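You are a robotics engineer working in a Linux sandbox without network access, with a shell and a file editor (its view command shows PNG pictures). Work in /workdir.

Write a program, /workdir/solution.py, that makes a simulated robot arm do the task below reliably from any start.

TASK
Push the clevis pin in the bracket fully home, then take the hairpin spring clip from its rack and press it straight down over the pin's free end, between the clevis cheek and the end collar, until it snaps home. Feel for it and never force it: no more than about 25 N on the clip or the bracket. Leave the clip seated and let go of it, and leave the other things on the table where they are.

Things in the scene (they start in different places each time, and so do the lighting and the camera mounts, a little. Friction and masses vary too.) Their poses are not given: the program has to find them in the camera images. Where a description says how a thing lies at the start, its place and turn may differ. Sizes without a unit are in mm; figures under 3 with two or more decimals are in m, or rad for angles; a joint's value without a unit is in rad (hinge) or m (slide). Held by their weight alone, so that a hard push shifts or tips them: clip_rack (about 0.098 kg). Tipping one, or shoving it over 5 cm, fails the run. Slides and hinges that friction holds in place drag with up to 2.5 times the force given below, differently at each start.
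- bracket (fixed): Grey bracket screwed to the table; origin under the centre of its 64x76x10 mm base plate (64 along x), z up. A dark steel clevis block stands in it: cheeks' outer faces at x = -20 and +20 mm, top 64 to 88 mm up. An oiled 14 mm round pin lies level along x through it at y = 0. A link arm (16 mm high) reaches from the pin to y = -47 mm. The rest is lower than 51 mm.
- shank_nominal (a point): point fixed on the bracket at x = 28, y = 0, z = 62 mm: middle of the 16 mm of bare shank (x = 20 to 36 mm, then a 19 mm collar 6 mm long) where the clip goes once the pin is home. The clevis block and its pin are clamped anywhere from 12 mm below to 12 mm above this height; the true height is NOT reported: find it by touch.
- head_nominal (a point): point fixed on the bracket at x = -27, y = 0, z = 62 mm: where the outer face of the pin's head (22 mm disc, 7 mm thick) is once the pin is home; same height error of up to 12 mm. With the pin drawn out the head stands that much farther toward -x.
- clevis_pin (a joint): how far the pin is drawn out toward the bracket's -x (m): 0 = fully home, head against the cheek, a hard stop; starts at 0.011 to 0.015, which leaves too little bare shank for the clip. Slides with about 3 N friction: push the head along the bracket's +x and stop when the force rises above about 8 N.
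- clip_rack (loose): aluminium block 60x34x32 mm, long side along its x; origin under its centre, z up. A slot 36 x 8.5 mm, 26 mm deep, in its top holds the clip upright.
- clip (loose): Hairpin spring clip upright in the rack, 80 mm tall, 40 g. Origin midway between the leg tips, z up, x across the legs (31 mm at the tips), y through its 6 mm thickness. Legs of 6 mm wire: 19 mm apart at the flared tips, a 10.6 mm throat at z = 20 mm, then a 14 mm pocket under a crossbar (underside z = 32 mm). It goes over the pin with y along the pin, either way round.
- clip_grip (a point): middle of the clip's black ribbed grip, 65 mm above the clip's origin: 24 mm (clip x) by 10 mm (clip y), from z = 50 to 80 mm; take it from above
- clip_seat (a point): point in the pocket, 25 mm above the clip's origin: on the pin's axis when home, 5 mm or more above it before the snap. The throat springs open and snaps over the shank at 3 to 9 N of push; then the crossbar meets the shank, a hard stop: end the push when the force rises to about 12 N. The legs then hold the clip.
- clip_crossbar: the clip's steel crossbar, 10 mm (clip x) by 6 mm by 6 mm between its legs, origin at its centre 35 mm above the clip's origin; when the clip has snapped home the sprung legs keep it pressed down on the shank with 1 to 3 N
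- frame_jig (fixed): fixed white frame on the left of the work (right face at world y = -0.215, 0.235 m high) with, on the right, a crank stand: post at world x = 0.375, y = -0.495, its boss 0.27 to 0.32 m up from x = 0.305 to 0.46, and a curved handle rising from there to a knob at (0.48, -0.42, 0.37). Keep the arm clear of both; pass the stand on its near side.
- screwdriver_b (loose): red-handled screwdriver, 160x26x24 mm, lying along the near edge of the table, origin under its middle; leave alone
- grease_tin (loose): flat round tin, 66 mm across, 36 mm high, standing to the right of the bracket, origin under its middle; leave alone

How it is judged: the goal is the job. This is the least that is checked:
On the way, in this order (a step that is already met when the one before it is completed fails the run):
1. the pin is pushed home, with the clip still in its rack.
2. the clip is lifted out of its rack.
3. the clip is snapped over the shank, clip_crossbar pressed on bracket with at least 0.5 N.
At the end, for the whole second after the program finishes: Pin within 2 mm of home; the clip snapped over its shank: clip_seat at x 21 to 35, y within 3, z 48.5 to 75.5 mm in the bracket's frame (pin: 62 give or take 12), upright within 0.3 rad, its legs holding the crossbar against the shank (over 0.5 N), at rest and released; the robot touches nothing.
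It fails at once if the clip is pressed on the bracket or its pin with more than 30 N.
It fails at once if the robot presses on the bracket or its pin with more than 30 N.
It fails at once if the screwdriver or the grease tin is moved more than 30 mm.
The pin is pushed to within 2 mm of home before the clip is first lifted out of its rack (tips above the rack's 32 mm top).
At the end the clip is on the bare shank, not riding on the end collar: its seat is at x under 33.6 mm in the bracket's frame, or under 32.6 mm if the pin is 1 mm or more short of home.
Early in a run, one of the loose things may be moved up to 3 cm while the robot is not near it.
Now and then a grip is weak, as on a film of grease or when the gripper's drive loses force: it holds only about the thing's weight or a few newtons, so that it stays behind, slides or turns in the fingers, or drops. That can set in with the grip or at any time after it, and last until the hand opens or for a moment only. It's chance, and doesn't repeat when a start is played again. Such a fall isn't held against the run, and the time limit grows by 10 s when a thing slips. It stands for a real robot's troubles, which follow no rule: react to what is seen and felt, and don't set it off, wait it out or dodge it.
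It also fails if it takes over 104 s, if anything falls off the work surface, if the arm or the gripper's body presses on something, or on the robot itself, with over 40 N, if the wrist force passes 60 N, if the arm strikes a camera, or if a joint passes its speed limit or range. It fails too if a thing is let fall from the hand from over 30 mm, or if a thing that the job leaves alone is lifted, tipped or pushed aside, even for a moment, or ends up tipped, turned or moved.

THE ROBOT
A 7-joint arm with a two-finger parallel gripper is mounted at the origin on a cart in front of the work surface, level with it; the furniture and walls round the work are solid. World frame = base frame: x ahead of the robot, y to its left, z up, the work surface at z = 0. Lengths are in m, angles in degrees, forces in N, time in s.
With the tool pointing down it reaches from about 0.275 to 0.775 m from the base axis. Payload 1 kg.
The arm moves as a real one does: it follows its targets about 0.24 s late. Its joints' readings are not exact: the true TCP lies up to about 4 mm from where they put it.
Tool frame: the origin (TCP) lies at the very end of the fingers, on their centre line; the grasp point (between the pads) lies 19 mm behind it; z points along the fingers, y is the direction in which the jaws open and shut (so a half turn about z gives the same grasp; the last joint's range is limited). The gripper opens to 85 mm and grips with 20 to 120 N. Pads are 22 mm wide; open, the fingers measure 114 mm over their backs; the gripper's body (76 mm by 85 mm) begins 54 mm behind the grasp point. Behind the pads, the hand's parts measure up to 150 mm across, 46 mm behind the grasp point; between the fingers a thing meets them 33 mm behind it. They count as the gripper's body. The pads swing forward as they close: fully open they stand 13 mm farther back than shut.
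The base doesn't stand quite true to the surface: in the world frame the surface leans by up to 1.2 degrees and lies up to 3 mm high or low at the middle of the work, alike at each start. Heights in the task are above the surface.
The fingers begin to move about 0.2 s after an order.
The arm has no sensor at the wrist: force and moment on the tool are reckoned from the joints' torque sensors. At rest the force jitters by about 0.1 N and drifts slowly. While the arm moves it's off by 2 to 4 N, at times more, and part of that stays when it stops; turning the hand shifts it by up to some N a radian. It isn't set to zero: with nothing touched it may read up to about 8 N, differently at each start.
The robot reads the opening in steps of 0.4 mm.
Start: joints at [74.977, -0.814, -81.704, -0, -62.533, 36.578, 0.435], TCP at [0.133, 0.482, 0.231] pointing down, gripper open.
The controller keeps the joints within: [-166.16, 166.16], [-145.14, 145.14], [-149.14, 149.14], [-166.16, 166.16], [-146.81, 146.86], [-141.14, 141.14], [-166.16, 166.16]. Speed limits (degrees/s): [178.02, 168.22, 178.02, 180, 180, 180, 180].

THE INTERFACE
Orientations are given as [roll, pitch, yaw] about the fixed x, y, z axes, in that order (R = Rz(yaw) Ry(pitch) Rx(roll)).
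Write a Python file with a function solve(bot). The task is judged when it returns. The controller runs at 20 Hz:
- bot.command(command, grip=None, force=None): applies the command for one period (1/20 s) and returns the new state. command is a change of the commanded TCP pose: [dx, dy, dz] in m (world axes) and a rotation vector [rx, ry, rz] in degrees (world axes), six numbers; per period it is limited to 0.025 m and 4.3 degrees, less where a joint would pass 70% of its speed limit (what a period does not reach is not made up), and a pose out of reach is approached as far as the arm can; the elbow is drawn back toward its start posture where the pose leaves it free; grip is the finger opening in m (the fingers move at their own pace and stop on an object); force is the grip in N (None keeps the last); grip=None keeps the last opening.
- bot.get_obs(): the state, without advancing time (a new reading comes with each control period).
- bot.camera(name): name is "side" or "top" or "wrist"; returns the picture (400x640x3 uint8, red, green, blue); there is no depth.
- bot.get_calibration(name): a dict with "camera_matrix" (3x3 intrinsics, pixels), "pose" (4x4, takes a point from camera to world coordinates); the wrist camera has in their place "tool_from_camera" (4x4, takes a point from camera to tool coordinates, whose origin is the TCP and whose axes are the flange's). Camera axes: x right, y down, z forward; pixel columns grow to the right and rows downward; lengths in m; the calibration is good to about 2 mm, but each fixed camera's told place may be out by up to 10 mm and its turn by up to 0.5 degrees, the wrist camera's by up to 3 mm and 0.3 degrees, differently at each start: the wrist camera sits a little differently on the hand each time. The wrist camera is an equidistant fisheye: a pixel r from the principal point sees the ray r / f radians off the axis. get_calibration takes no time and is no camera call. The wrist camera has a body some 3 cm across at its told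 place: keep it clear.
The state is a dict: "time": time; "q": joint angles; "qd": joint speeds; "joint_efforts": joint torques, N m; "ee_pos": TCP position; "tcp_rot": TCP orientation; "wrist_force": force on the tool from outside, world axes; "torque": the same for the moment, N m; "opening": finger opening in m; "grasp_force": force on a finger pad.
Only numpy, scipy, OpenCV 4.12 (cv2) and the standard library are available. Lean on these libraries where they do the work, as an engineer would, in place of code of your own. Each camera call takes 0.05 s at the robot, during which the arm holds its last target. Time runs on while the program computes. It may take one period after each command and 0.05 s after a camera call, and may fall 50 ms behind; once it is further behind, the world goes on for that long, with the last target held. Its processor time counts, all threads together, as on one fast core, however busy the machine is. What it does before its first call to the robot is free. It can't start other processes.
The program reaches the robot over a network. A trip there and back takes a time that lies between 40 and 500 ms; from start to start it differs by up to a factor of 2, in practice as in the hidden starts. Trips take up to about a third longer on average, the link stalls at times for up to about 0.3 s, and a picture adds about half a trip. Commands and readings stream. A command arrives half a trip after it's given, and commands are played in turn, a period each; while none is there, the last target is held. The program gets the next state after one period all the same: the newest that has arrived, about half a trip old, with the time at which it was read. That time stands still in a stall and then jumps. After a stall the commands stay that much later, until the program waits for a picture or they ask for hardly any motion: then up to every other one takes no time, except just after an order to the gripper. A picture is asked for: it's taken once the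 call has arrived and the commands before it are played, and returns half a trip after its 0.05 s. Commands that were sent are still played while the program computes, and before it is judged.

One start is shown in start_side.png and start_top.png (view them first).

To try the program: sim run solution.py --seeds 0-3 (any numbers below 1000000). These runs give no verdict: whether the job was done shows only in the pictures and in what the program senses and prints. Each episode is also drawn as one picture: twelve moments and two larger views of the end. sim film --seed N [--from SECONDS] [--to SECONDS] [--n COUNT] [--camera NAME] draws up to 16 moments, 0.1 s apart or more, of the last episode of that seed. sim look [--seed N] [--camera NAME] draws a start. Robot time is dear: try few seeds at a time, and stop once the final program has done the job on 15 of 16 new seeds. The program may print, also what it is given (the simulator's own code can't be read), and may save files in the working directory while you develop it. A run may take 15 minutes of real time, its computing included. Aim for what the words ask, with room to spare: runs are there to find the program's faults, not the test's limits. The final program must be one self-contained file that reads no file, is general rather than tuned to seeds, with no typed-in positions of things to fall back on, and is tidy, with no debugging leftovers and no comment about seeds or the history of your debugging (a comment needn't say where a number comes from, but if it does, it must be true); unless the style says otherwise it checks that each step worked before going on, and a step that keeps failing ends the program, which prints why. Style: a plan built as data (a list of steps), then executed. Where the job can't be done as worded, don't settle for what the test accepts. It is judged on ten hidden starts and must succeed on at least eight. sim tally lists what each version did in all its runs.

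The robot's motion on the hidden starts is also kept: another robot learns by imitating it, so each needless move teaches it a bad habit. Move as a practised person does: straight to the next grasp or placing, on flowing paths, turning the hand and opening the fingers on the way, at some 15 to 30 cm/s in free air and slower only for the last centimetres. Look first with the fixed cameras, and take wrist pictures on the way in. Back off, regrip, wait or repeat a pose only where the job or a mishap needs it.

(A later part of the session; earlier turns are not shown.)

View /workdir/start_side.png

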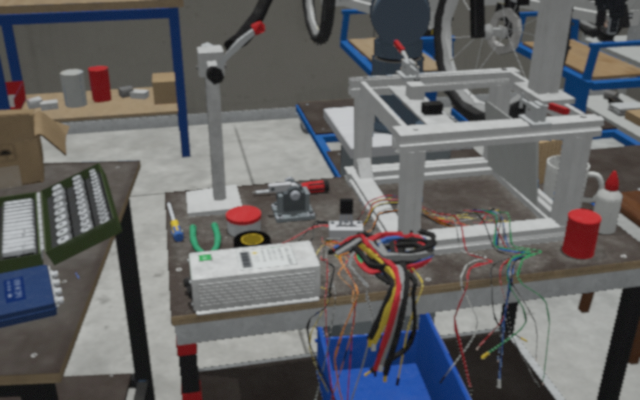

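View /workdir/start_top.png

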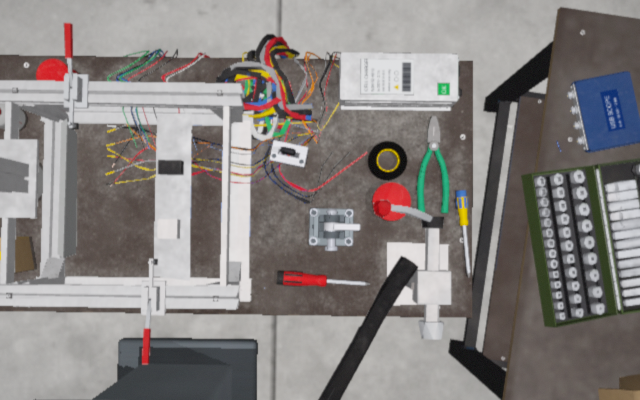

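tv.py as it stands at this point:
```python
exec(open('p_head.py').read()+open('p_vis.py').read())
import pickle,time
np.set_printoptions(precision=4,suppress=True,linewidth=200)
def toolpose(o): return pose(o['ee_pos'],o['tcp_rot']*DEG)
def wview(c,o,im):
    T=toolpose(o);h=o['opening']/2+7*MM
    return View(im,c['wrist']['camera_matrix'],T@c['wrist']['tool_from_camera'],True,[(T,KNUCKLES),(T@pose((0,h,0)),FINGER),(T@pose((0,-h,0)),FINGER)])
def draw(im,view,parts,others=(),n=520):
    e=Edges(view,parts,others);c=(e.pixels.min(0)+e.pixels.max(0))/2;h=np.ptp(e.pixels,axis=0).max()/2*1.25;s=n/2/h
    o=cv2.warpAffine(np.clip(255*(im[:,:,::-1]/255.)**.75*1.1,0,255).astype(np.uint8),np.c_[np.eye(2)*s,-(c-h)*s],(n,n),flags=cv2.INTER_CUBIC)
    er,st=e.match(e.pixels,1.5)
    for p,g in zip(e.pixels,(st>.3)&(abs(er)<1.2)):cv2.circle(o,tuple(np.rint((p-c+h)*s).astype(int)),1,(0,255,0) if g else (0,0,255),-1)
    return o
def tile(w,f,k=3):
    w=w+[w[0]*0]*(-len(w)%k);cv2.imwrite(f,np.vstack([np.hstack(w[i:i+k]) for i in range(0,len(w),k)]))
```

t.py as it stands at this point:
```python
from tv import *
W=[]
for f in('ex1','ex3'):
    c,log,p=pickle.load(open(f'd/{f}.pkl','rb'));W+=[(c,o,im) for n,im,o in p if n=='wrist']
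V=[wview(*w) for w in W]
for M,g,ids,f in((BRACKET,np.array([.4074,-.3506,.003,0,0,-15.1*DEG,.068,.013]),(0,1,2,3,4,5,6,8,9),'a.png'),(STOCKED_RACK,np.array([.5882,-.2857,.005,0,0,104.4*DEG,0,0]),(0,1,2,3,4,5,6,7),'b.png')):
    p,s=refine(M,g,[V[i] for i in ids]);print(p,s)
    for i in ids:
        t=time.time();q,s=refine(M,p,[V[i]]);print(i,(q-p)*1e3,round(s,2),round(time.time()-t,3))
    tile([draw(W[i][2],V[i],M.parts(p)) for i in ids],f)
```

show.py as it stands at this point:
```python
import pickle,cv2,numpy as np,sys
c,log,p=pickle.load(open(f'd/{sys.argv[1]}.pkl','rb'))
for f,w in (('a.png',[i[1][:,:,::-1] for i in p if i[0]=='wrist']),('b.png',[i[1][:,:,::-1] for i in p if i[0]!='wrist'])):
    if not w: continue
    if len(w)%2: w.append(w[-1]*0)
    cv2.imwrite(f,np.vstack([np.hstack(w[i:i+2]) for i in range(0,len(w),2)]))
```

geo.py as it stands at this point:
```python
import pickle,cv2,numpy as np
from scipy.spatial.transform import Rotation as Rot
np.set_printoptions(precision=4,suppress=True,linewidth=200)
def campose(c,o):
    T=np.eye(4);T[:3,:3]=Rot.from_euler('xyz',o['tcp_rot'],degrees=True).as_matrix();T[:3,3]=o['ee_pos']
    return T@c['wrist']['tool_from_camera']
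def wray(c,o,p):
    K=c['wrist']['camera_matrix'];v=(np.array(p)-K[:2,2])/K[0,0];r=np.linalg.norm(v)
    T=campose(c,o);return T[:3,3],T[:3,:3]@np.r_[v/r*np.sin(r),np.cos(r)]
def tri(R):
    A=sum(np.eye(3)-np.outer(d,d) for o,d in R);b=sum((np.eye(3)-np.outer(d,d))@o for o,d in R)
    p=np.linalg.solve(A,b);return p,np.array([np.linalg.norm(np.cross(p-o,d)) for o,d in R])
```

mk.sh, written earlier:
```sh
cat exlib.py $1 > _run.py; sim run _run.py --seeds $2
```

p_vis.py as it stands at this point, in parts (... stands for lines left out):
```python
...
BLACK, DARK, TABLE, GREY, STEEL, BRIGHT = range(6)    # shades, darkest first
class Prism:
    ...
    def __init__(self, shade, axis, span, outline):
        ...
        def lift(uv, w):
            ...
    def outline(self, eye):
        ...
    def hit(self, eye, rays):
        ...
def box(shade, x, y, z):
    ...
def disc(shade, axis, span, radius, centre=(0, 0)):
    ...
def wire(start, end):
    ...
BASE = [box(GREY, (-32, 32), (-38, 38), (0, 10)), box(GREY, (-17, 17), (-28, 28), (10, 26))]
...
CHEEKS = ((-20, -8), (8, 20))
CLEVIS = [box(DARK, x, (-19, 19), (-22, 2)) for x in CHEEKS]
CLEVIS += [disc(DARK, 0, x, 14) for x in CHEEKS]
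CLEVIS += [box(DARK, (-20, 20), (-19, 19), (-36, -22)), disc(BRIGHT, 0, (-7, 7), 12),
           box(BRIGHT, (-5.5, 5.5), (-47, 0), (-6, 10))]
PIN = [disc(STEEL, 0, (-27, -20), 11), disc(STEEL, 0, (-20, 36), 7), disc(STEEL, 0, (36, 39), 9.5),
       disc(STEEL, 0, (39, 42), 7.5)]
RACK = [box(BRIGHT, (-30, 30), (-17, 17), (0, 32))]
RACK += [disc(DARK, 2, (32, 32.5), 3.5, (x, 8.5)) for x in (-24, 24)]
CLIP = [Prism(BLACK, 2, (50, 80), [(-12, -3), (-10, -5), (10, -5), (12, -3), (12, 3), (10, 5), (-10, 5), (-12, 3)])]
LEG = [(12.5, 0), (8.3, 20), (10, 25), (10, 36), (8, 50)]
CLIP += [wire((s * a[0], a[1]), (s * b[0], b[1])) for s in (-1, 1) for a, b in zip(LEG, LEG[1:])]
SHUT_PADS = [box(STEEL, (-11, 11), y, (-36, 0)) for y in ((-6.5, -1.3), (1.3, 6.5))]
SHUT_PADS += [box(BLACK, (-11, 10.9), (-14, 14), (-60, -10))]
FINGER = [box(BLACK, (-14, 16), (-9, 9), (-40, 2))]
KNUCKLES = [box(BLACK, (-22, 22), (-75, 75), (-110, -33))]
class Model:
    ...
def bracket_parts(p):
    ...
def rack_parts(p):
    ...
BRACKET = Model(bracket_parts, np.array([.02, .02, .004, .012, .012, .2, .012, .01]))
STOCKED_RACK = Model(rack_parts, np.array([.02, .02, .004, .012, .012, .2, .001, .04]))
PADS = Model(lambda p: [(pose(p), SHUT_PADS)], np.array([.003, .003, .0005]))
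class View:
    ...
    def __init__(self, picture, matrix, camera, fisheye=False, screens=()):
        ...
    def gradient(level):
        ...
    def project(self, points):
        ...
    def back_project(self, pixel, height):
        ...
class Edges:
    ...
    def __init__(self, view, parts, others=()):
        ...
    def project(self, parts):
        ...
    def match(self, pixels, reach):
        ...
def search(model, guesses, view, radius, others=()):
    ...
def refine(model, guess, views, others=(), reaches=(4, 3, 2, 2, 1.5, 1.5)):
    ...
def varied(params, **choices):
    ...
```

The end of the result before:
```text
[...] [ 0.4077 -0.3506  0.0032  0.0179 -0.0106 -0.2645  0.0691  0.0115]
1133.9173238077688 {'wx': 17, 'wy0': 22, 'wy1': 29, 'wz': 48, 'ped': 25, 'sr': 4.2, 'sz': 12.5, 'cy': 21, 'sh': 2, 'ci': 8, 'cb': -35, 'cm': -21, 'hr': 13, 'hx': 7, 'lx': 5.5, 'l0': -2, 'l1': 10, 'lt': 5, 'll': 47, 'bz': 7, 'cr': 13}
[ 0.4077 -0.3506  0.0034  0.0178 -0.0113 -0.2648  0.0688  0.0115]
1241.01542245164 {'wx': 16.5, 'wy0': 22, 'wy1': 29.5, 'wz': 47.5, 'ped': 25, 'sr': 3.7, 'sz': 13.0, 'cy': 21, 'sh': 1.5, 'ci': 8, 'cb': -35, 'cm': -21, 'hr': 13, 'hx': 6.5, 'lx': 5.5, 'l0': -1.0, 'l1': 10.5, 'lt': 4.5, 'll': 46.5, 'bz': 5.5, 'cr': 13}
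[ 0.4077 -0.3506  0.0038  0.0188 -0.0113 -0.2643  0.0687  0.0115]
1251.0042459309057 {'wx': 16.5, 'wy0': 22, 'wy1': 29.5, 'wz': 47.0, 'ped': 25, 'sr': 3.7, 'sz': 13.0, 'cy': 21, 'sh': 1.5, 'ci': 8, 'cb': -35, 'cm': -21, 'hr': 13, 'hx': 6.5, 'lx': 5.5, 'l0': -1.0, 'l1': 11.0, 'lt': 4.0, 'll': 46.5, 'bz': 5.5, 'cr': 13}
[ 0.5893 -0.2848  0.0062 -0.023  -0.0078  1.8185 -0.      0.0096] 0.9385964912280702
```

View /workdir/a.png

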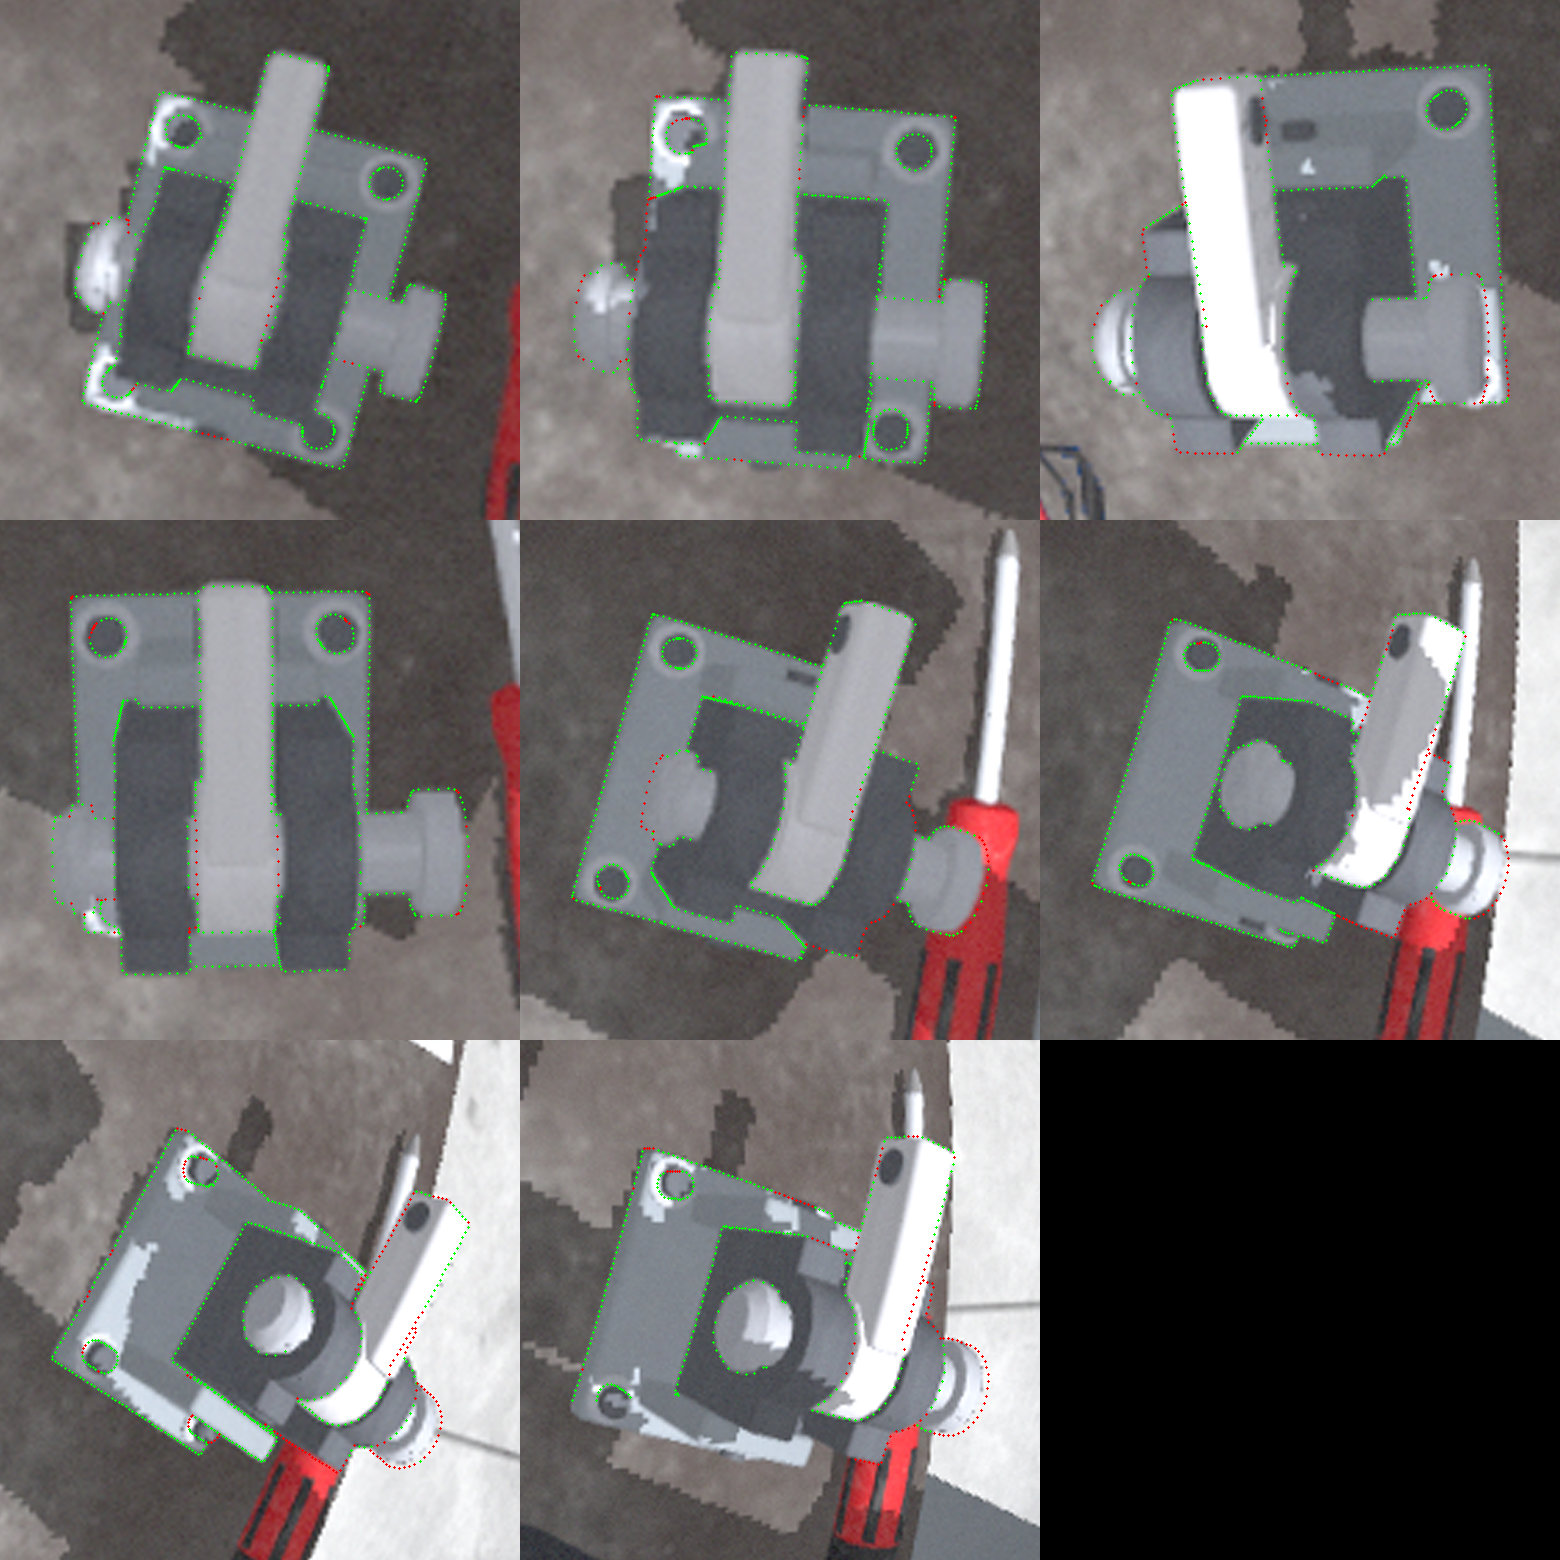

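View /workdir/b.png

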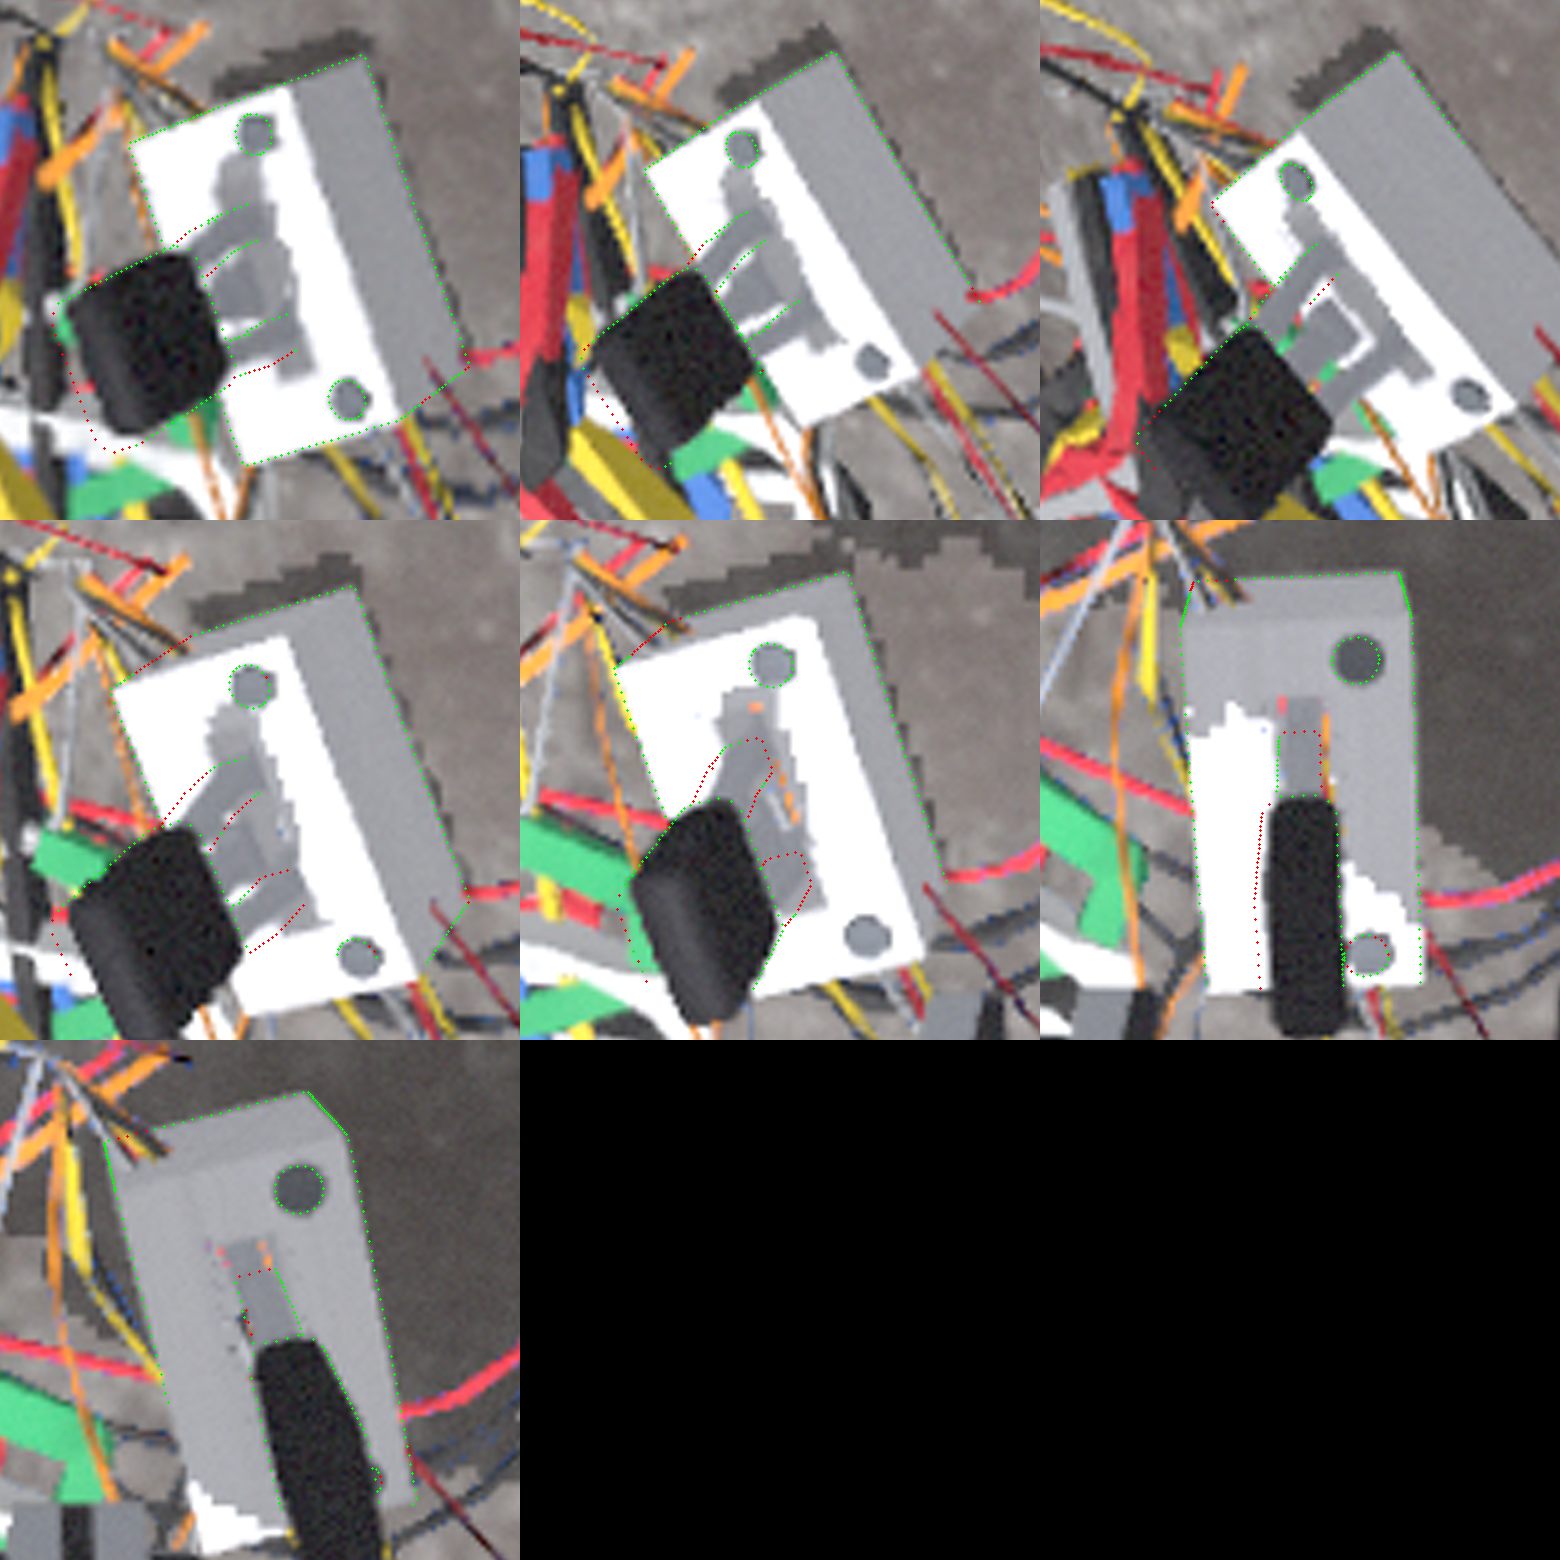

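```bash
cd /workdir; python3 - <<'E'
s=open('p_vis.py').read()
a=s.index('BASE = [');b=s.index('PIN = [')
s=s[:a]+'''BASE = [box(GREY, (-32, 32), (-38, 38), (0, 6.5)), box(GREY, (-17, 17), (-29, 29), (6.5, 25))]
BASE += [box(GREY, (-17, 17), y, (25, 48)) for y in ((-29, -22), (22, 29))]
BASE += [disc(DARK, 2, (10, 13), 3.9, (x, y)) for x in (-24, 24) for y in (-30, 30)]
CHEEKS = ((-20, -8), (8, 20))
CLEVIS = [box(DARK, x, (-21, 21), (-21, 1.5)) for x in CHEEKS]
CLEVIS += [disc(DARK, 0, x, 13.3) for x in CHEEKS]
CLEVIS += [box(DARK, (-20, 20), (-21, 21), (-35, -21)), disc(BRIGHT, 0, (-6.7, 6.7), 13),
           Prism(BRIGHT, 0, (-5.5, 5.5), [(-46.5, 3), (0, -1), (0, 11), (-46.5, 15)])]
'''+s[b:]
s=s.replace("Prism(BLACK, 2, (50, 80), [(-12, -3), (-10, -5), (10, -5), (12, -3), (12, 3), (10, 5), (-10, 5), (-12, 3)])","Prism(BLACK, 2, (50, 79), [(-12, -3), (-10, -4.5), (10, -4.5), (12, -3),\n                                  (12, 3), (10, 4.5), (-10, 4.5), (-12, 3)])")
s=s.replace("(8, 50)]","(7.5, 50)]")
open('p_vis.py','w').write(s)
E
cat > t.py <<'E'
from tv import *
c,log,p=pickle.load(open('d/ex1.pkl','rb'))
ref=cv2.imread('pics/look_1.png');sift=cv2.SIFT_create();k0,d0=sift.detectAndCompute(ref,None)
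out=[];w=[]
for s,i in enumerate([1,2,3,4]+list(range(7,83))):
    im=cv2.imread(f'pics/look_{i}.png');k,d=sift.detectAndCompute(im,None)
    m=[a for a,b in cv2.BFMatcher().knnMatch(d,d0,2) if a.distance<.7*b.distance]
    H,_=cv2.findHomography(np.float32([k[a.queryIdx].pt for a in m]),np.float32([k0[a.trainIdx].pt for a in m]),cv2.RANSAC,2)
    im=cv2.warpPerspective(im,H,(640,400),flags=cv2.INTER_CUBIC)[:,:,::-1]
    t=time.time();v=View(im,c['top']['camera_matrix'],c['top']['pose'])
    b=search(BRACKET,varied(np.array([.49,-.33,0,0,0,0,.062,.013]),p5=np.arange(-48,49,8)*DEG),v,(.11,.22));b,sb=refine(BRACKET,b,[v],reaches=(2,1.5,1.5))
    r=search(STOCKED_RACK,varied(np.array([.49,-.33,0,0,0,90*DEG,0,0]),p5=np.arange(-48,49,8)*DEG),v,(.11,.22));r,sr=refine(STOCKED_RACK,r,[v],reaches=(2,1.5,1.5))
    out.append([*b[:2],b[5]/DEG,*r[:2],r[5]/DEG-90]);print(s,np.round(out[-1],3),round(sb,2),round(sr,2),round(time.time()-t,2))
    w+=[draw(im,v,BRACKET.parts(b),n=100),draw(im,v,STOCKED_RACK.parts(r),n=100)]
out=np.array(out);print(out.min(0),out.max(0));np.save('d/layouts.npy',out);tile(w,'a.png',16)
E
python3 t.py
```

View /workdir/a.png

```text
0 [  0.411  -0.354 -15.833   0.596  -0.29   14.12 ] 0.84 0.92 0.72
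1 [  0.437  -0.307   6.879   0.578  -0.335 -25.888] 0.87 0.99 0.79
2 [ 0.473 -0.34  -8.63   0.584 -0.303 11.908] 0.85 0.98 0.88
3 [ 0.594 -0.313  2.481  0.49  -0.354  1.984] 0.91 1.0 0.82
4 [  0.503  -0.342 -20.725   0.623  -0.351  -0.986] 0.93 0.92 0.73
5 [ 0.378 -0.311  4.557  0.524 -0.314 -5.429] 0.8 1.0 0.77
6 [ 0.593 -0.309  4.59   0.496 -0.295 18.139] 0.89 1.0 0.8
7 [ 0.47  -0.342  3.126  0.62  -0.327 20.131] 0.89 0.97 0.78
8 [ 0.441 -0.299  6.672  0.539 -0.277 17.56 ] 0.9 1.0 0.82
9 [ 0.448 -0.336 -3.27   0.582 -0.309 12.059] 0.91 0.99 0.69
10 [  0.433  -0.372 -18.54    0.567  -0.288  22.594] 0.83 0.98 0.66
11 [  0.449  -0.346  -1.033   0.586  -0.344 -10.69 ] 0.92 0.97 0.61
12 [  0.452  -0.338   4.597   0.612  -0.279 -17.217] 0.9 0.94 0.76
13 [ 0.515 -0.295 -9.639  0.635 -0.293  5.588] 0.91 0.9 0.85
14 [ 0.486 -0.317  4.804  0.585 -0.327 11.697] 0.89 0.97 0.69
15 [ 0.486 -0.337  4.625  0.579 -0.347 19.357] 0.89 0.99 0.59
16 [ 0.431 -0.301 -6.644  0.622 -0.282  7.667] 0.85 0.9 0.63
17 [  0.59   -0.311 -10.744   0.494  -0.33  -26.775] 0.88 1.0 0.71
18 [ 0.512 -0.33  -5.916  0.61  -0.343 17.847] 0.94 0.97 0.55
19 [ 0.447 -0.35   2.283  0.596 -0.321  9.242] 0.92 0.94 0.69
20 [  0.473  -0.315 -13.824   0.612  -0.355  21.337] 0.86 0.94 0.78
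21 [  0.561  -0.339 -22.372   0.474  -0.324 -11.707] 0.86 0.99 0.73
22 [  0.453  -0.283   0.929   0.543  -0.324 -12.026] 0.86 1.0 0.73
23 [  0.522  -0.304 -10.22    0.623  -0.295 -10.002] 0.86 0.93 0.72
24 [  0.451  -0.348 -20.74    0.57   -0.288  18.447] 0.89 0.98 0.83
25 [ 0.472 -0.32   6.634  0.632 -0.327 -7.04 ] 0.93 0.88 0.91
26 [  0.44   -0.372 -15.685   0.545  -0.341   5.307] 0.82 1.0 0.83
27 [ 0.461 -0.333 -7.017  0.573 -0.329 -4.007] 0.86 1.0 0.71
28 [ 0.531 -0.329 -3.406  0.654 -0.31  -9.063] 0.86 0.76 0.71
29 [  0.412  -0.338 -15.259   0.634  -0.312 -16.599] 0.89 0.86 1.07
30 [  0.472  -0.345 -10.479   0.59   -0.305  -8.038] 0.93 0.94 1.01
31 [  0.534  -0.306  -7.778   0.626  -0.294 -12.57 ] 0.84 0.87 0.8
32 [  0.532  -0.288 -12.727   0.629  -0.281  -5.525] 0.9 0.82 0.72
33 [  0.43   -0.33  -15.166   0.617  -0.299 -11.882] 0.77 0.93 0.75
34 [  0.434  -0.345 -12.805   0.63   -0.316  -8.484] 0.85 0.94 0.81
35 [ 0.438 -0.305  7.002  0.549 -0.324 -9.486] 0.83 0.98 0.84
36 [ 0.547 -0.319 -9.789  0.635 -0.291  5.72 ] 0.89 0.87 0.79
37 [  0.489  -0.328  -0.924   0.583  -0.35  -21.862] 0.93 1.0 0.83
38 [ 0.405 -0.377 -2.969  0.606 -0.313 -1.672] 0.85 0.92 0.76
39 [ 0.477 -0.339 -8.5    0.576 -0.29  -4.586] 0.91 0.99 0.75
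40 [  0.421  -0.32  -14.887   0.626  -0.298 -10.575] 0.77 0.88 0.78
41 [ 0.444 -0.35  -5.154  0.559 -0.292 17.08 ] 0.94 0.87 0.8
42 [  0.433  -0.355 -14.091   0.639  -0.298  -5.249] 0.92 0.72 0.76
43 [ 0.398 -0.348  0.517  0.551 -0.277 21.084] 0.85 1.0 0.72
44 [  0.466  -0.308  -3.837   0.635  -0.34  -21.37 ] 0.89 0.94 0.76
45 [ 0.47  -0.32   7.844  0.604 -0.299 11.028] 0.86 0.95 0.78
46 [  0.605  -0.328  -3.828   0.492  -0.342 -19.204] 0.83 1.0 0.7
47 [ 0.568 -0.296  0.138  0.502 -0.391 19.042] 0.87 1.0 0.74
48 [  0.601  -0.311 -17.875   0.516  -0.316 -13.288] 0.83 1.0 0.71
49 [  0.424  -0.301 -13.653   0.549  -0.304   9.918] 0.86 1.0 0.73
50 [  0.393  -0.37    7.389   0.614  -0.28  -13.593] 0.85 0.93 0.78
51 [  0.468  -0.338 -20.649   0.558  -0.334  -8.215] 0.84 1.0 0.55
52 [  0.601  -0.336 -21.572   0.481  -0.311 -16.592] 0.9 1.0 0.6
53 [ 0.468 -0.308  6.72   0.619 -0.282 12.736] 0.87 0.94 0.57
54 [ 0.44  -0.336 -5.064  0.552 -0.308 20.922] 0.85 1.0 0.57
55 [  0.419  -0.353   7.221   0.541  -0.354 -21.989] 0.74 1.0 0.63
56 [ 0.439 -0.291  0.674  0.619 -0.332 23.604] 0.9 0.93 0.59
57 [ 0.444 -0.287 -1.095  0.602 -0.328 14.147] 0.87 1.0 0.65
58 [ 0.421 -0.342  4.647  0.523 -0.364 22.686] 0.82 0.99 0.68
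59 [  0.487  -0.349  -2.749   0.62   -0.317 -11.94 ] 0.86 0.92 0.69
60 [  0.454  -0.317 -10.335   0.542  -0.312  -3.273] 0.86 1.0 0.7
61 [ 0.468 -0.285 -0.823  0.592 -0.276  7.435] 0.82 0.96 0.67
62 [  0.361  -0.354   1.828   0.612  -0.303 -11.649] 0.95 0.97 0.66
63 [  0.433  -0.362 -18.771   0.516  -0.275  -8.656] 0.88 0.99 0.71
64 [  0.457  -0.334 -21.768   0.627  -0.296  -2.614] 0.87 0.9 0.78
65 [  0.482  -0.356   5.193   0.601  -0.336 -26.247] 0.83 0.94 0.78
66 [  0.428  -0.319   3.313   0.548  -0.304 -12.929] 0.76 1.0 0.77
67 [  0.443  -0.298 -14.102   0.574  -0.296  19.303] 0.76 0.97 0.88
68 [ 0.44  -0.329  2.173  0.584 -0.305  7.354] 0.94 0.99 0.81
69 [  0.412  -0.384 -13.824   0.505  -0.287 -19.894] 0.82 1.0 0.83
70 [  0.424  -0.324   7.21    0.64   -0.29  -15.877] 0.89 0.74 0.87
71 [  0.474  -0.327 -22.057   0.56   -0.359 -12.538] 0.83 0.99 0.86
72 [ 0.505 -0.343 -4.192  0.599 -0.353 17.381] 0.82 0.99 0.83
73 [  0.473  -0.313 -10.104   0.591  -0.351  20.281] 0.84 0.98 0.94
74 [ 0.622 -0.286  8.284  0.506 -0.298 13.084] 0.45 1.0 0.98
75 [ 0.452 -0.315  3.407  0.59  -0.279 13.116] 0.89 0.93 0.92
76 [  0.482  -0.332  -3.589   0.604  -0.293 -15.076] 0.93 0.96 0.72
77 [  0.461  -0.347 -10.451   0.564  -0.301 -16.708] 0.95 0.96 0.77
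78 [  0.439  -0.356 -10.558   0.545  -0.29  -14.919] 0.84 1.0 0.89
79 [  0.616  -0.313 -21.912   0.523  -0.319   4.757] 0.76 0.99 0.93
[  0.3612  -0.3844 -22.3718   0.4741  -0.3914 -26.7745] [ 0.6219 -0.2829  8.2836  0.6541 -0.2753 23.6036]
```

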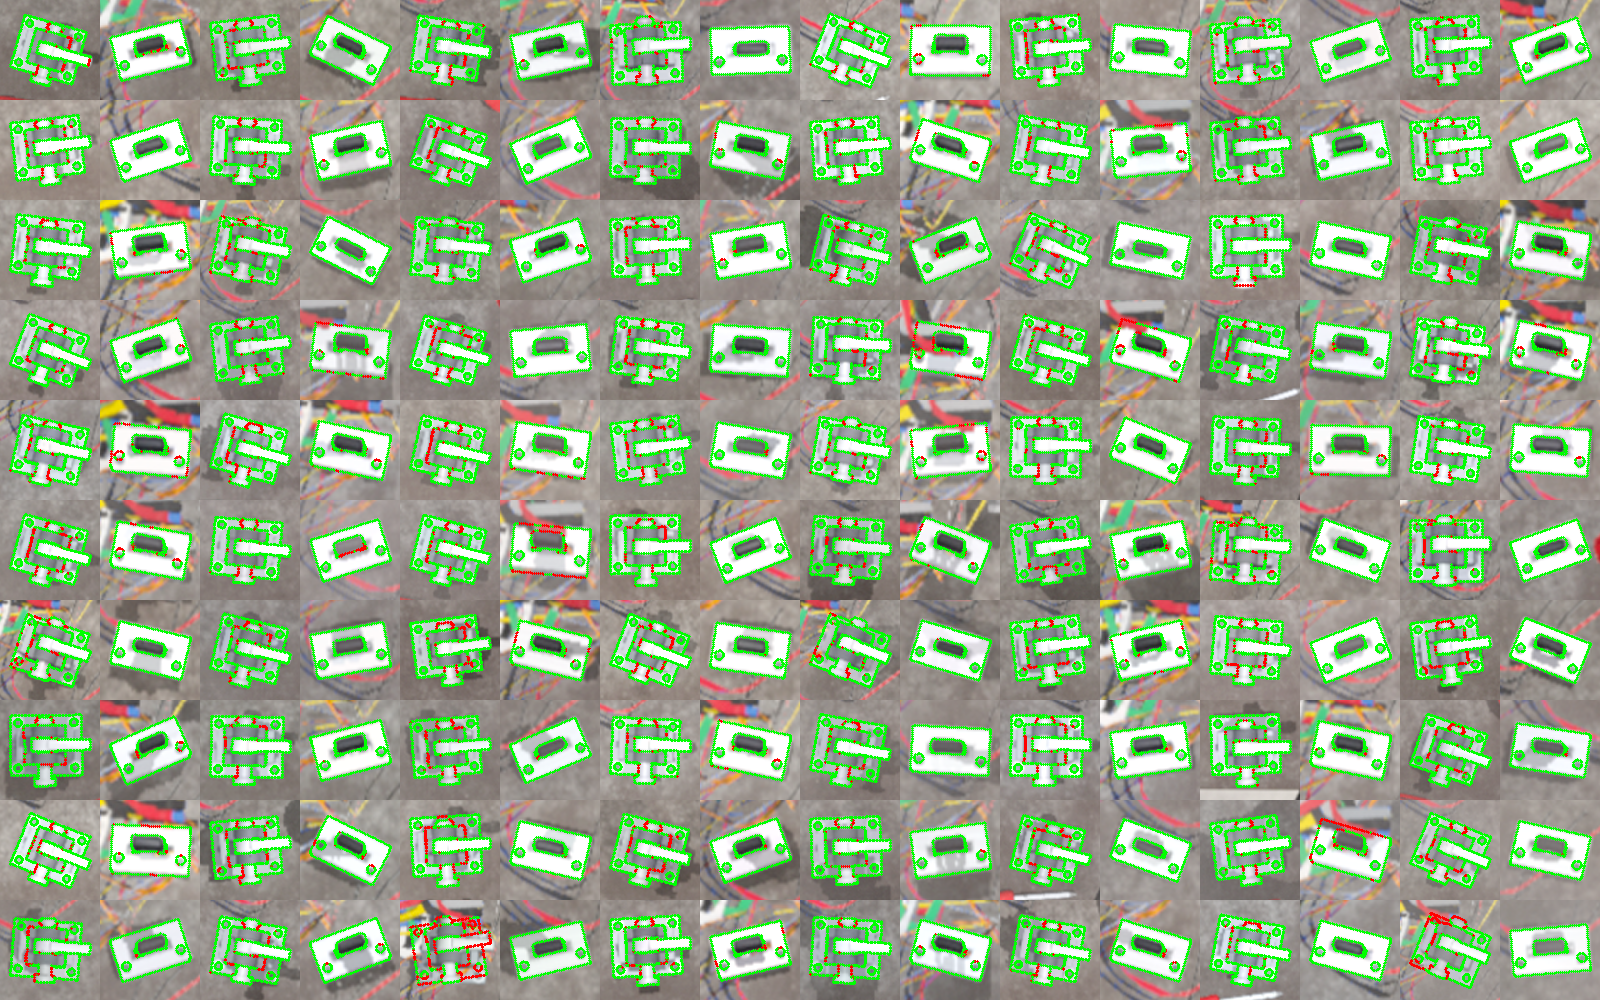

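```bash
cd /workdir; cat > e.py <<'E'
def solve(bot):
    x=X(bot,'ex4')
    x.go([[.185,.29,.34,35],[.23,.09,.385,-15],[.28,-.10,.365,-60],[.36,-.255,.30,-85],[.37,-.30,.2,-90],[.335,-.345,.15,-90]],grip=0.0,v=.3)
    x.pic(('wrist',))
    f0=bot.get_obs()['wrist_force']
    for k in range(180):
        o=x.step(x.cur-[0,0,.0005,0,0,0])
        if k%15==0: print(o['ee_pos'],(o['wrist_force']-f0).round(1))
        if np.linalg.norm(o['wrist_force']-f0)>9: print('touch',o['ee_pos'],o['wrist_force']-f0);x.step(x.cur+[0,0,.01,0,0,0]);break
    x.pic(('side','top'))
E
sh mk.sh e.py 3; python3 show.py ex4
cat > t.py <<'E'
from geo import *
from scipy.optimize import least_squares
from scipy.signal import lfilter
for f,n in(('ex1',135),('ex4',130)):
    c,log,p=pickle.load(open(f'd/{f}.pkl','rb'));log=log[:n]
    C=np.array([l[0][:3] for l in log]);t=np.array([l[1]['time'] for l in log]);P=np.array([l[1]['ee_pos'] for l in log])
    T=np.arange(0,10,.005);U=np.c_[[np.interp(T,np.arange(n)*.05,C[:,k]) for k in range(3)]].T
    def r(x):
        Y=U-U[0]
        for tau in x[1:]:a=np.exp(-.005/abs(tau));Y=lfilter([1-a],[1,-a],Y,axis=0)
        return (np.c_[[np.interp(t-x[0],T,Y[:,k]) for k in range(3)]].T+U[0]-P).ravel()
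    s=least_squares(r,[.5,.1,.05]);print(s.x,np.abs(s.fun).max(),np.diff(t).round(2)[:40],t[0])
E
python3 t.py
```

View /workdir/b.png

```text
seed 3: ran (18.24 s)
  peaks (forces smoothed over 0.04 s; joint_speed as a share of its limit): {'wrist_N': 0.55, 'joint_speed': 0.33}
  printed:
    6.31 [  0.335  -0.345   0.15  -90.      0.      0.   ] [ 0.3352 -0.3447  0.1507] [-179.9831   -0.0122  -89.995 ] [-45.3  -2.5 -92.8   0.  -61.5  28.3  44.6] [ 3.4 -0.1  1. ]
    [ 0.3352 -0.3447  0.1507] [ 0.   0.1 -0.1]
    [ 0.335  -0.3446  0.1478] [-1.5 -1.5  0.4]
    [ 0.3351 -0.3447  0.1407] [-1.9 -1.6  0.2]
    [ 0.3351 -0.3447  0.133 ] [-2.4 -1.4 -0.9]
    [ 0.3351 -0.3447  0.126 ] [-3.5 -0.3 -0.3]
    [ 0.3351 -0.3447  0.118 ] [-3.  -0.1  0.7]
    [ 0.3351 -0.3447  0.1105] [-3.7 -0.8  0.4]
    [ 0.3351 -0.3447  0.1031] [-4.1 -0.3 -0.8]
    [ 0.3351 -0.3447  0.0954] [-3.3 -1.  -0.5]
    [ 0.3351 -0.3447  0.0884] [-3.9 -0.2 -1.4]
    [ 0.3351 -0.3447  0.0804] [-3.4  0.  -0.7]
    [ 0.3351 -0.3447  0.0732] [-4.2  0.1 -1. ]
    16.82 [  0.335  -0.345   0.06  -90.      0.      0.   ] [ 0.3351 -0.3447  0.0606] [-179.998     0.0018  -89.9994] [-45.4   1.8 -99.7   0.  -56.7  21.8  44.6] [ 0.6 -1.9  1.6]
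seed 3 drawn, picture: /workdir/pics/film_6_3.png
1 run
[0.6291 0.2218 0.1157] 0.014425686769754142 [0.05 0.04 0.04 0.05 0.04 0.05 0.07 0.05 0.08 0.05 0.03 0.04 0.05 0.08 0.05 0.04 0.05 0.02 0.04 0.05 0.02 0.05 0.05 0.12 0.04 0.05 0.06 0.05 0.04 0.03 0.05 0.04 0.04 0.05 0.08 0.05 0.02 0.05 0.05
 0.1 ] 0.3667
[0.2711 0.1084 0.1084] 0.005067874361708413 [0.   0.04 0.05 0.03 0.05 0.06 0.05 0.05 0.05 0.06 0.05 0.05 0.05 0.05 0.05 0.03 0.05 0.06 0.05 0.06 0.05 0.03 0.03 0.05 0.08 0.07 0.05 0.04 0.05 0.06 0.05 0.04 0.05 0.06 0.05 0.04 0.05 0.02 0.05
 0.08] 0.0
```

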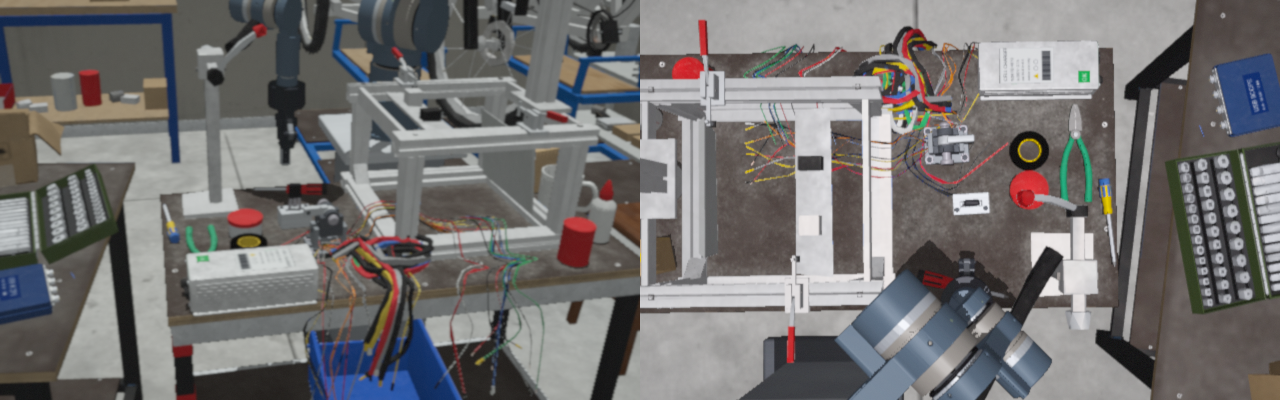

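```bash
cd /workdir; cat > p_room.py <<'E'
# ------------------------------------------------------------ room for the arm

FRAME_FACE_Y, FRAME_TOP = -0.215, 0.235
CRANK_BALLS = np.vstack([       # x, y, z, radius: post, boss, handle, knob
    np.linspace((0.375, -0.495, 0.10, 0.02), (0.375, -0.495, 0.27, 0.02), 10),
    np.linspace((0.32, -0.495, 0.295, 0.033), (0.45, -0.495, 0.295, 0.033), 8),
    np.linspace((0.465, -0.485, 0.305, 0.014), (0.48, -0.435, 0.36, 0.014), 5),
    (0.48, -0.42, 0.37, 0.018)])
HAND_BALLS = np.array([         # in the tool frame: knuckles, body, last link, camera
    (0, -0.048, -0.08, 0.024), (0, 0.048, -0.08, 0.024), (0, 0, -0.10, 0.043), (0, 0, -0.13, 0.043),
    (0, 0, -0.16, 0.038), (0, 0, -0.19, 0.031), (0, 0, -0.22, 0.031), (0, 0, -0.25, 0.031),
    (0, 0, -0.28, 0.031), (0.08, 0, -0.143, 0.02)])
WRIST_DISTANCE = 0.312          # from the TCP to the wrist joint, whose housing sticks out to the right
HOUSING_OFFSETS, HOUSING_RADIUS = np.array([0.0, 0.03, 0.06, 0.088]), 0.045
LEANS = np.arange(-6, 25) * DEG


def hand_pose(place):
    """Tool pose for a place (x, y, z, heading, lean).

    The jaws open along the heading, the camera is on its right, and a positive
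    lean tips the wrist to its left.
    """
    return pose(place[:3], (-place[4], 0, place[3])) @ pose(rpy=(np.pi, 0, -np.pi / 2))


def clearance(place):
    """Least distance of the hand and wrist from the frame and the crank stand."""
    tool = hand_pose(place)
    wrist = apply(tool, (0, 0, -WRIST_DISTANCE))
    right = unit(np.cross(tool[:3, 2], wrist * (-1, -1, 0)))
    centres = np.vstack([apply(tool, HAND_BALLS[:, :3]), wrist + HOUSING_OFFSETS[:, None] * right])
    radii = np.r_[HAND_BALLS[:, 3], [HOUSING_RADIUS] * len(HOUSING_OFFSETS)]
    frame = np.hypot(np.maximum(FRAME_FACE_Y - centres[:, 1], 0), np.maximum(centres[:, 2] - FRAME_TOP, 0))
    crank = np.linalg.norm(centres[:, None] - CRANK_BALLS[:, :3], axis=2) - CRANK_BALLS[:, 3]
    return float(np.min(np.minimum(frame, crank.min(axis=1)) - radii))


def best_lean(spots, leans=LEANS):
    """The smallest lean that leaves good room at all the spots (x, y, z, heading), or else the most room."""
    return max(leans, key=lambda lean: min(0.025, *(clearance([*spot, lean]) for spot in spots)) - 0.01 * abs(lean))


E
cat > t.py <<'E'
from tv import *
exec(open('p_room.py').read())
print(hand_pose([.5,-.3,.1,0,.2]))
for s,(bx,by,ba,rx,ry,ra) in enumerate(np.load('d/layouts.npy')+[-.004,.004,0,-.004,.004,0]):
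    B=pose((bx,by,0),(0,0,ba*DEG))
    push=[[*apply(B,(x,0,.042)),ba*DEG] for x in(-.065,-.042)]
    g=[[rx,ry,.057,ra*DEG]];st=[[*apply(B,(.028,0,.082)),ba*DEG]]
    o=[]
    for sp in(push,g,st,g+st):
        l=best_lean(sp);o+=[round(l/DEG),round(1e3*min(clearance([*p,l]) for p in sp)),round(1e3*min(clearance([*p,0]) for p in sp))]
    print(s,'push',o[:3],'grasp',o[3:6],'seat',o[6:9],'both',o[9:], '***' if min(o[1],o[10])<10 else '')
E
python3 t.py
```

```text
[[ 0.     -1.     -0.      0.5   ]
 [-0.9801 -0.     -0.1987 -0.3   ]
 [ 0.1987  0.     -0.9801  0.1   ]
 [ 0.      0.      0.      1.    ]]
0 push [0, 46, 46] grasp [0, 28, 28] seat [2, 25, 18] both [2, 23, 18] 
1 push [0, 50, 50] grasp [0, 67, 67] seat [0, 41, 41] both [0, 41, 41] 
2 push [0, 43, 43] grasp [0, 41, 41] seat [1, 28, 22] both [1, 28, 22] 
3 push [0, 53, 53] grasp [4, 29, 7] seat [0, 50, 50] both [4, 29, 7] 
4 push [0, 37, 37] grasp [0, 89, 89] seat [0, 25, 25] both [0, 25, 25] 
5 push [0, 52, 52] grasp [0, 52, 52] seat [0, 46, 46] both [0, 46, 46] 
6 push [0, 51, 51] grasp [0, 33, 33] seat [0, 45, 45] both [0, 33, 33] 
7 push [0, 36, 36] grasp [0, 65, 65] seat [0, 25, 25] both [0, 25, 25] 
8 push [0, 41, 41] grasp [-6, 25, 15] seat [0, 33, 33] both [-6, 25, 15] 
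9 push [0, 47, 47] grasp [0, 47, 47] seat [0, 27, 27] both [0, 27, 27] 
10 push [0, 26, 26] grasp [0, 26, 26] seat [9, 29, -8] both [6, 13, -8] 
11 push [0, 35, 35] grasp [0, 67, 67] seat [2, 29, 19] both [2, 29, 19] 
12 push [0, 38, 38] grasp [-5, 25, 17] seat [0, 29, 29] both [-1, 18, 17] 
13 push [-2, 25, 22] grasp [0, 31, 31] seat [0, 37, 37] both [0, 31, 31] 
14 push [0, 49, 49] grasp [0, 65, 65] seat [0, 53, 53] both [0, 53, 53] 
15 push [0, 31, 31] grasp [0, 60, 60] seat [0, 34, 34] both [0, 34, 34] 
16 push [0, 31, 31] grasp [-4, 27, 20] seat [0, 42, 42] both [-4, 27, 20] 
17 push [0, 37, 37] grasp [0, 32, 32] seat [0, 54, 54] both [0, 32, 32] 
18 push [0, 38, 38] grasp [0, 81, 81] seat [0, 46, 46] both [0, 46, 46] 
19 push [0, 27, 27] grasp [0, 59, 59] seat [2, 26, 16] both [2, 26, 16] 
20 push [0, 37, 37] grasp [0, 82, 82] seat [0, 44, 44] both [0, 44, 44] 
21 push [0, 46, 46] grasp [0, 37, 37] seat [0, 66, 66] both [0, 37, 37] 
22 push [-2, 25, 22] grasp [0, 53, 53] seat [-3, 26, 20] both [-3, 26, 20] 
23 push [0, 31, 31] grasp [0, 33, 33] seat [0, 47, 47] both [0, 33, 33] 
24 push [0, 51, 51] grasp [0, 26, 26] seat [4, 26, 7] both [3, 20, 7] 
25 push [0, 51, 51] grasp [0, 65, 65] seat [0, 48, 48] both [0, 48, 48] 
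26 push [2, 27, 22] grasp [0, 40, 40] seat [8, 26, -9] both [8, 26, -9] 
27 push [0, 54, 54] grasp [0, 67, 67] seat [0, 28, 28] both [0, 28, 28] 
28 push [0, 36, 36] grasp [0, 48, 48] seat [0, 59, 59] both [0, 48, 48] 
29 push [0, 58, 58] grasp [0, 50, 50] seat [0, 31, 31] both [0, 31, 31] 
30 push [0, 40, 40] grasp [0, 43, 43] seat [2, 27, 16] both [2, 27, 16] 
31 push [0, 35, 35] grasp [0, 32, 32] seat [0, 48, 48] both [0, 32, 32] 
32 push [-6, 22, 12] grasp [-4, 26, 19] seat [0, 32, 32] both [-4, 26, 19] 
33 push [0, 51, 51] grasp [0, 37, 37] seat [0, 31, 31] both [0, 31, 31] 
34 push [0, 46, 46] grasp [0, 54, 54] seat [2, 26, 17] both [2, 26, 17] 
35 push [0, 48, 48] grasp [0, 56, 56] seat [0, 40, 40] both [0, 40, 40] 
36 push [0, 46, 46] grasp [0, 29, 29] seat [0, 62, 62] both [0, 29, 29] 
37 push [0, 42, 42] grasp [0, 61, 61] seat [0, 41, 41] both [0, 41, 41] 
38 push [7, 25, 10] grasp [0, 51, 51] seat [5, 28, 10] both [5, 28, 10] 
39 push [0, 42, 42] grasp [0, 28, 28] seat [1, 29, 24] both [1, 26, 24] 
40 push [0, 41, 41] grasp [0, 36, 36] seat [0, 43, 43] both [0, 36, 36] 
41 push [0, 36, 36] grasp [0, 30, 30] seat [3, 29, 14] both [2, 24, 14] 
42 push [0, 38, 38] grasp [0, 36, 36] seat [4, 26, 8] both [4, 26, 8] 
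43 push [0, 35, 35] grasp [-6, 24, 15] seat [0, 36, 36] both [-4, 20, 15] 
44 push [0, 41, 41] grasp [0, 78, 78] seat [0, 48, 48] both [0, 48, 48] 
45 push [0, 51, 51] grasp [0, 37, 37] seat [0, 49, 49] both [0, 37, 37] 
46 push [0, 54, 54] grasp [2, 30, 19] seat [0, 68, 68] both [2, 30, 19] 
47 push [0, 35, 35] grasp [11, 26, -26] seat [0, 34, 34] both [9, 14, -26] 
48 push [0, 29, 29] grasp [0, 50, 50] seat [0, 57, 57] both [0, 50, 50] 
49 push [-1, 26, 24] grasp [0, 42, 42] seat [0, 46, 46] both [0, 42, 42] 
50 push [8, 27, 8] grasp [-4, 25, 18] seat [0, 25, 25] both [-1, 20, 18] 
51 push [0, 53, 53] grasp [0, 53, 53] seat [2, 28, 18] both [2, 28, 18] 
52 push [0, 51, 51] grasp [0, 49, 49] seat [0, 85, 85] both [0, 49, 49] 
53 push [0, 51, 51] grasp [-3, 25, 20] seat [0, 43, 43] both [-3, 25, 20] 
54 push [0, 48, 48] grasp [0, 46, 46] seat [0, 28, 28] both [0, 28, 28] 
55 push [2, 26, 21] grasp [0, 28, 28] seat [1, 28, 24] both [1, 28, 24] 
56 push [0, 29, 29] grasp [0, 70, 70] seat [0, 29, 29] both [0, 29, 29] 
57 push [-1, 26, 24] grasp [0, 66, 66] seat [0, 26, 26] both [0, 26, 26] 
58 push [0, 34, 34] grasp [5, 27, 9] seat [0, 31, 31] both [5, 27, 9] 
59 push [0, 25, 25] grasp [0, 55, 55] seat [1, 25, 20] both [1, 25, 20] 
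60 push [0, 44, 44] grasp [0, 50, 50] seat [0, 41, 41] both [0, 41, 41] 
61 push [-2, 25, 22] grasp [-6, 24, 14] seat [-2, 26, 23] both [-6, 24, 14] 
62 push [0, 46, 46] grasp [0, 41, 41] seat [0, 28, 28] both [0, 28, 28] 
63 push [0, 37, 37] grasp [-6, 24, 13] seat [6, 25, 0] both [2, 8, 0] ***
64 push [0, 47, 47] grasp [0, 34, 34] seat [1, 25, 21] both [1, 25, 21] 
65 push [2, 26, 16] grasp [0, 72, 72] seat [2, 26, 16] both [2, 26, 16] 
66 push [0, 58, 58] grasp [0, 42, 42] seat [0, 50, 50] both [0, 42, 42] 
67 push [-3, 25, 20] grasp [0, 34, 34] seat [0, 43, 43] both [0, 34, 34] 
68 push [0, 48, 48] grasp [0, 43, 43] seat [0, 37, 37] both [0, 37, 37] 
69 push [6, 26, 15] grasp [-1, 26, 25] seat [9, 26, -3] both [6, 12, -3] 
70 push [0, 48, 48] grasp [0, 28, 28] seat [0, 48, 48] both [0, 28, 28] 
71 push [0, 40, 40] grasp [0, 37, 37] seat [0, 28, 28] both [0, 28, 28] 
72 push [0, 26, 26] grasp [0, 72, 72] seat [0, 33, 33] both [0, 33, 33] 
73 push [0, 40, 40] grasp [0, 67, 67] seat [0, 47, 47] both [0, 47, 47] 
74 push [0, 30, 30] grasp [0, 36, 36] seat [-3, 25, 20] both [-3, 25, 20] 
75 push [0, 55, 55] grasp [-5, 26, 17] seat [0, 51, 51] both [-4, 24, 17] 
76 push [0, 42, 42] grasp [0, 31, 31] seat [0, 34, 34] both [0, 31, 31] 
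77 push [0, 45, 45] grasp [0, 39, 39] seat [3, 28, 13] both [3, 28, 13] 
78 push [0, 33, 33] grasp [0, 28, 28] seat [4, 25, 6] both [3, 20, 6] 
79 push [0, 27, 27] grasp [0, 49, 49] seat [0, 62, 62] both [0, 49, 49]
```

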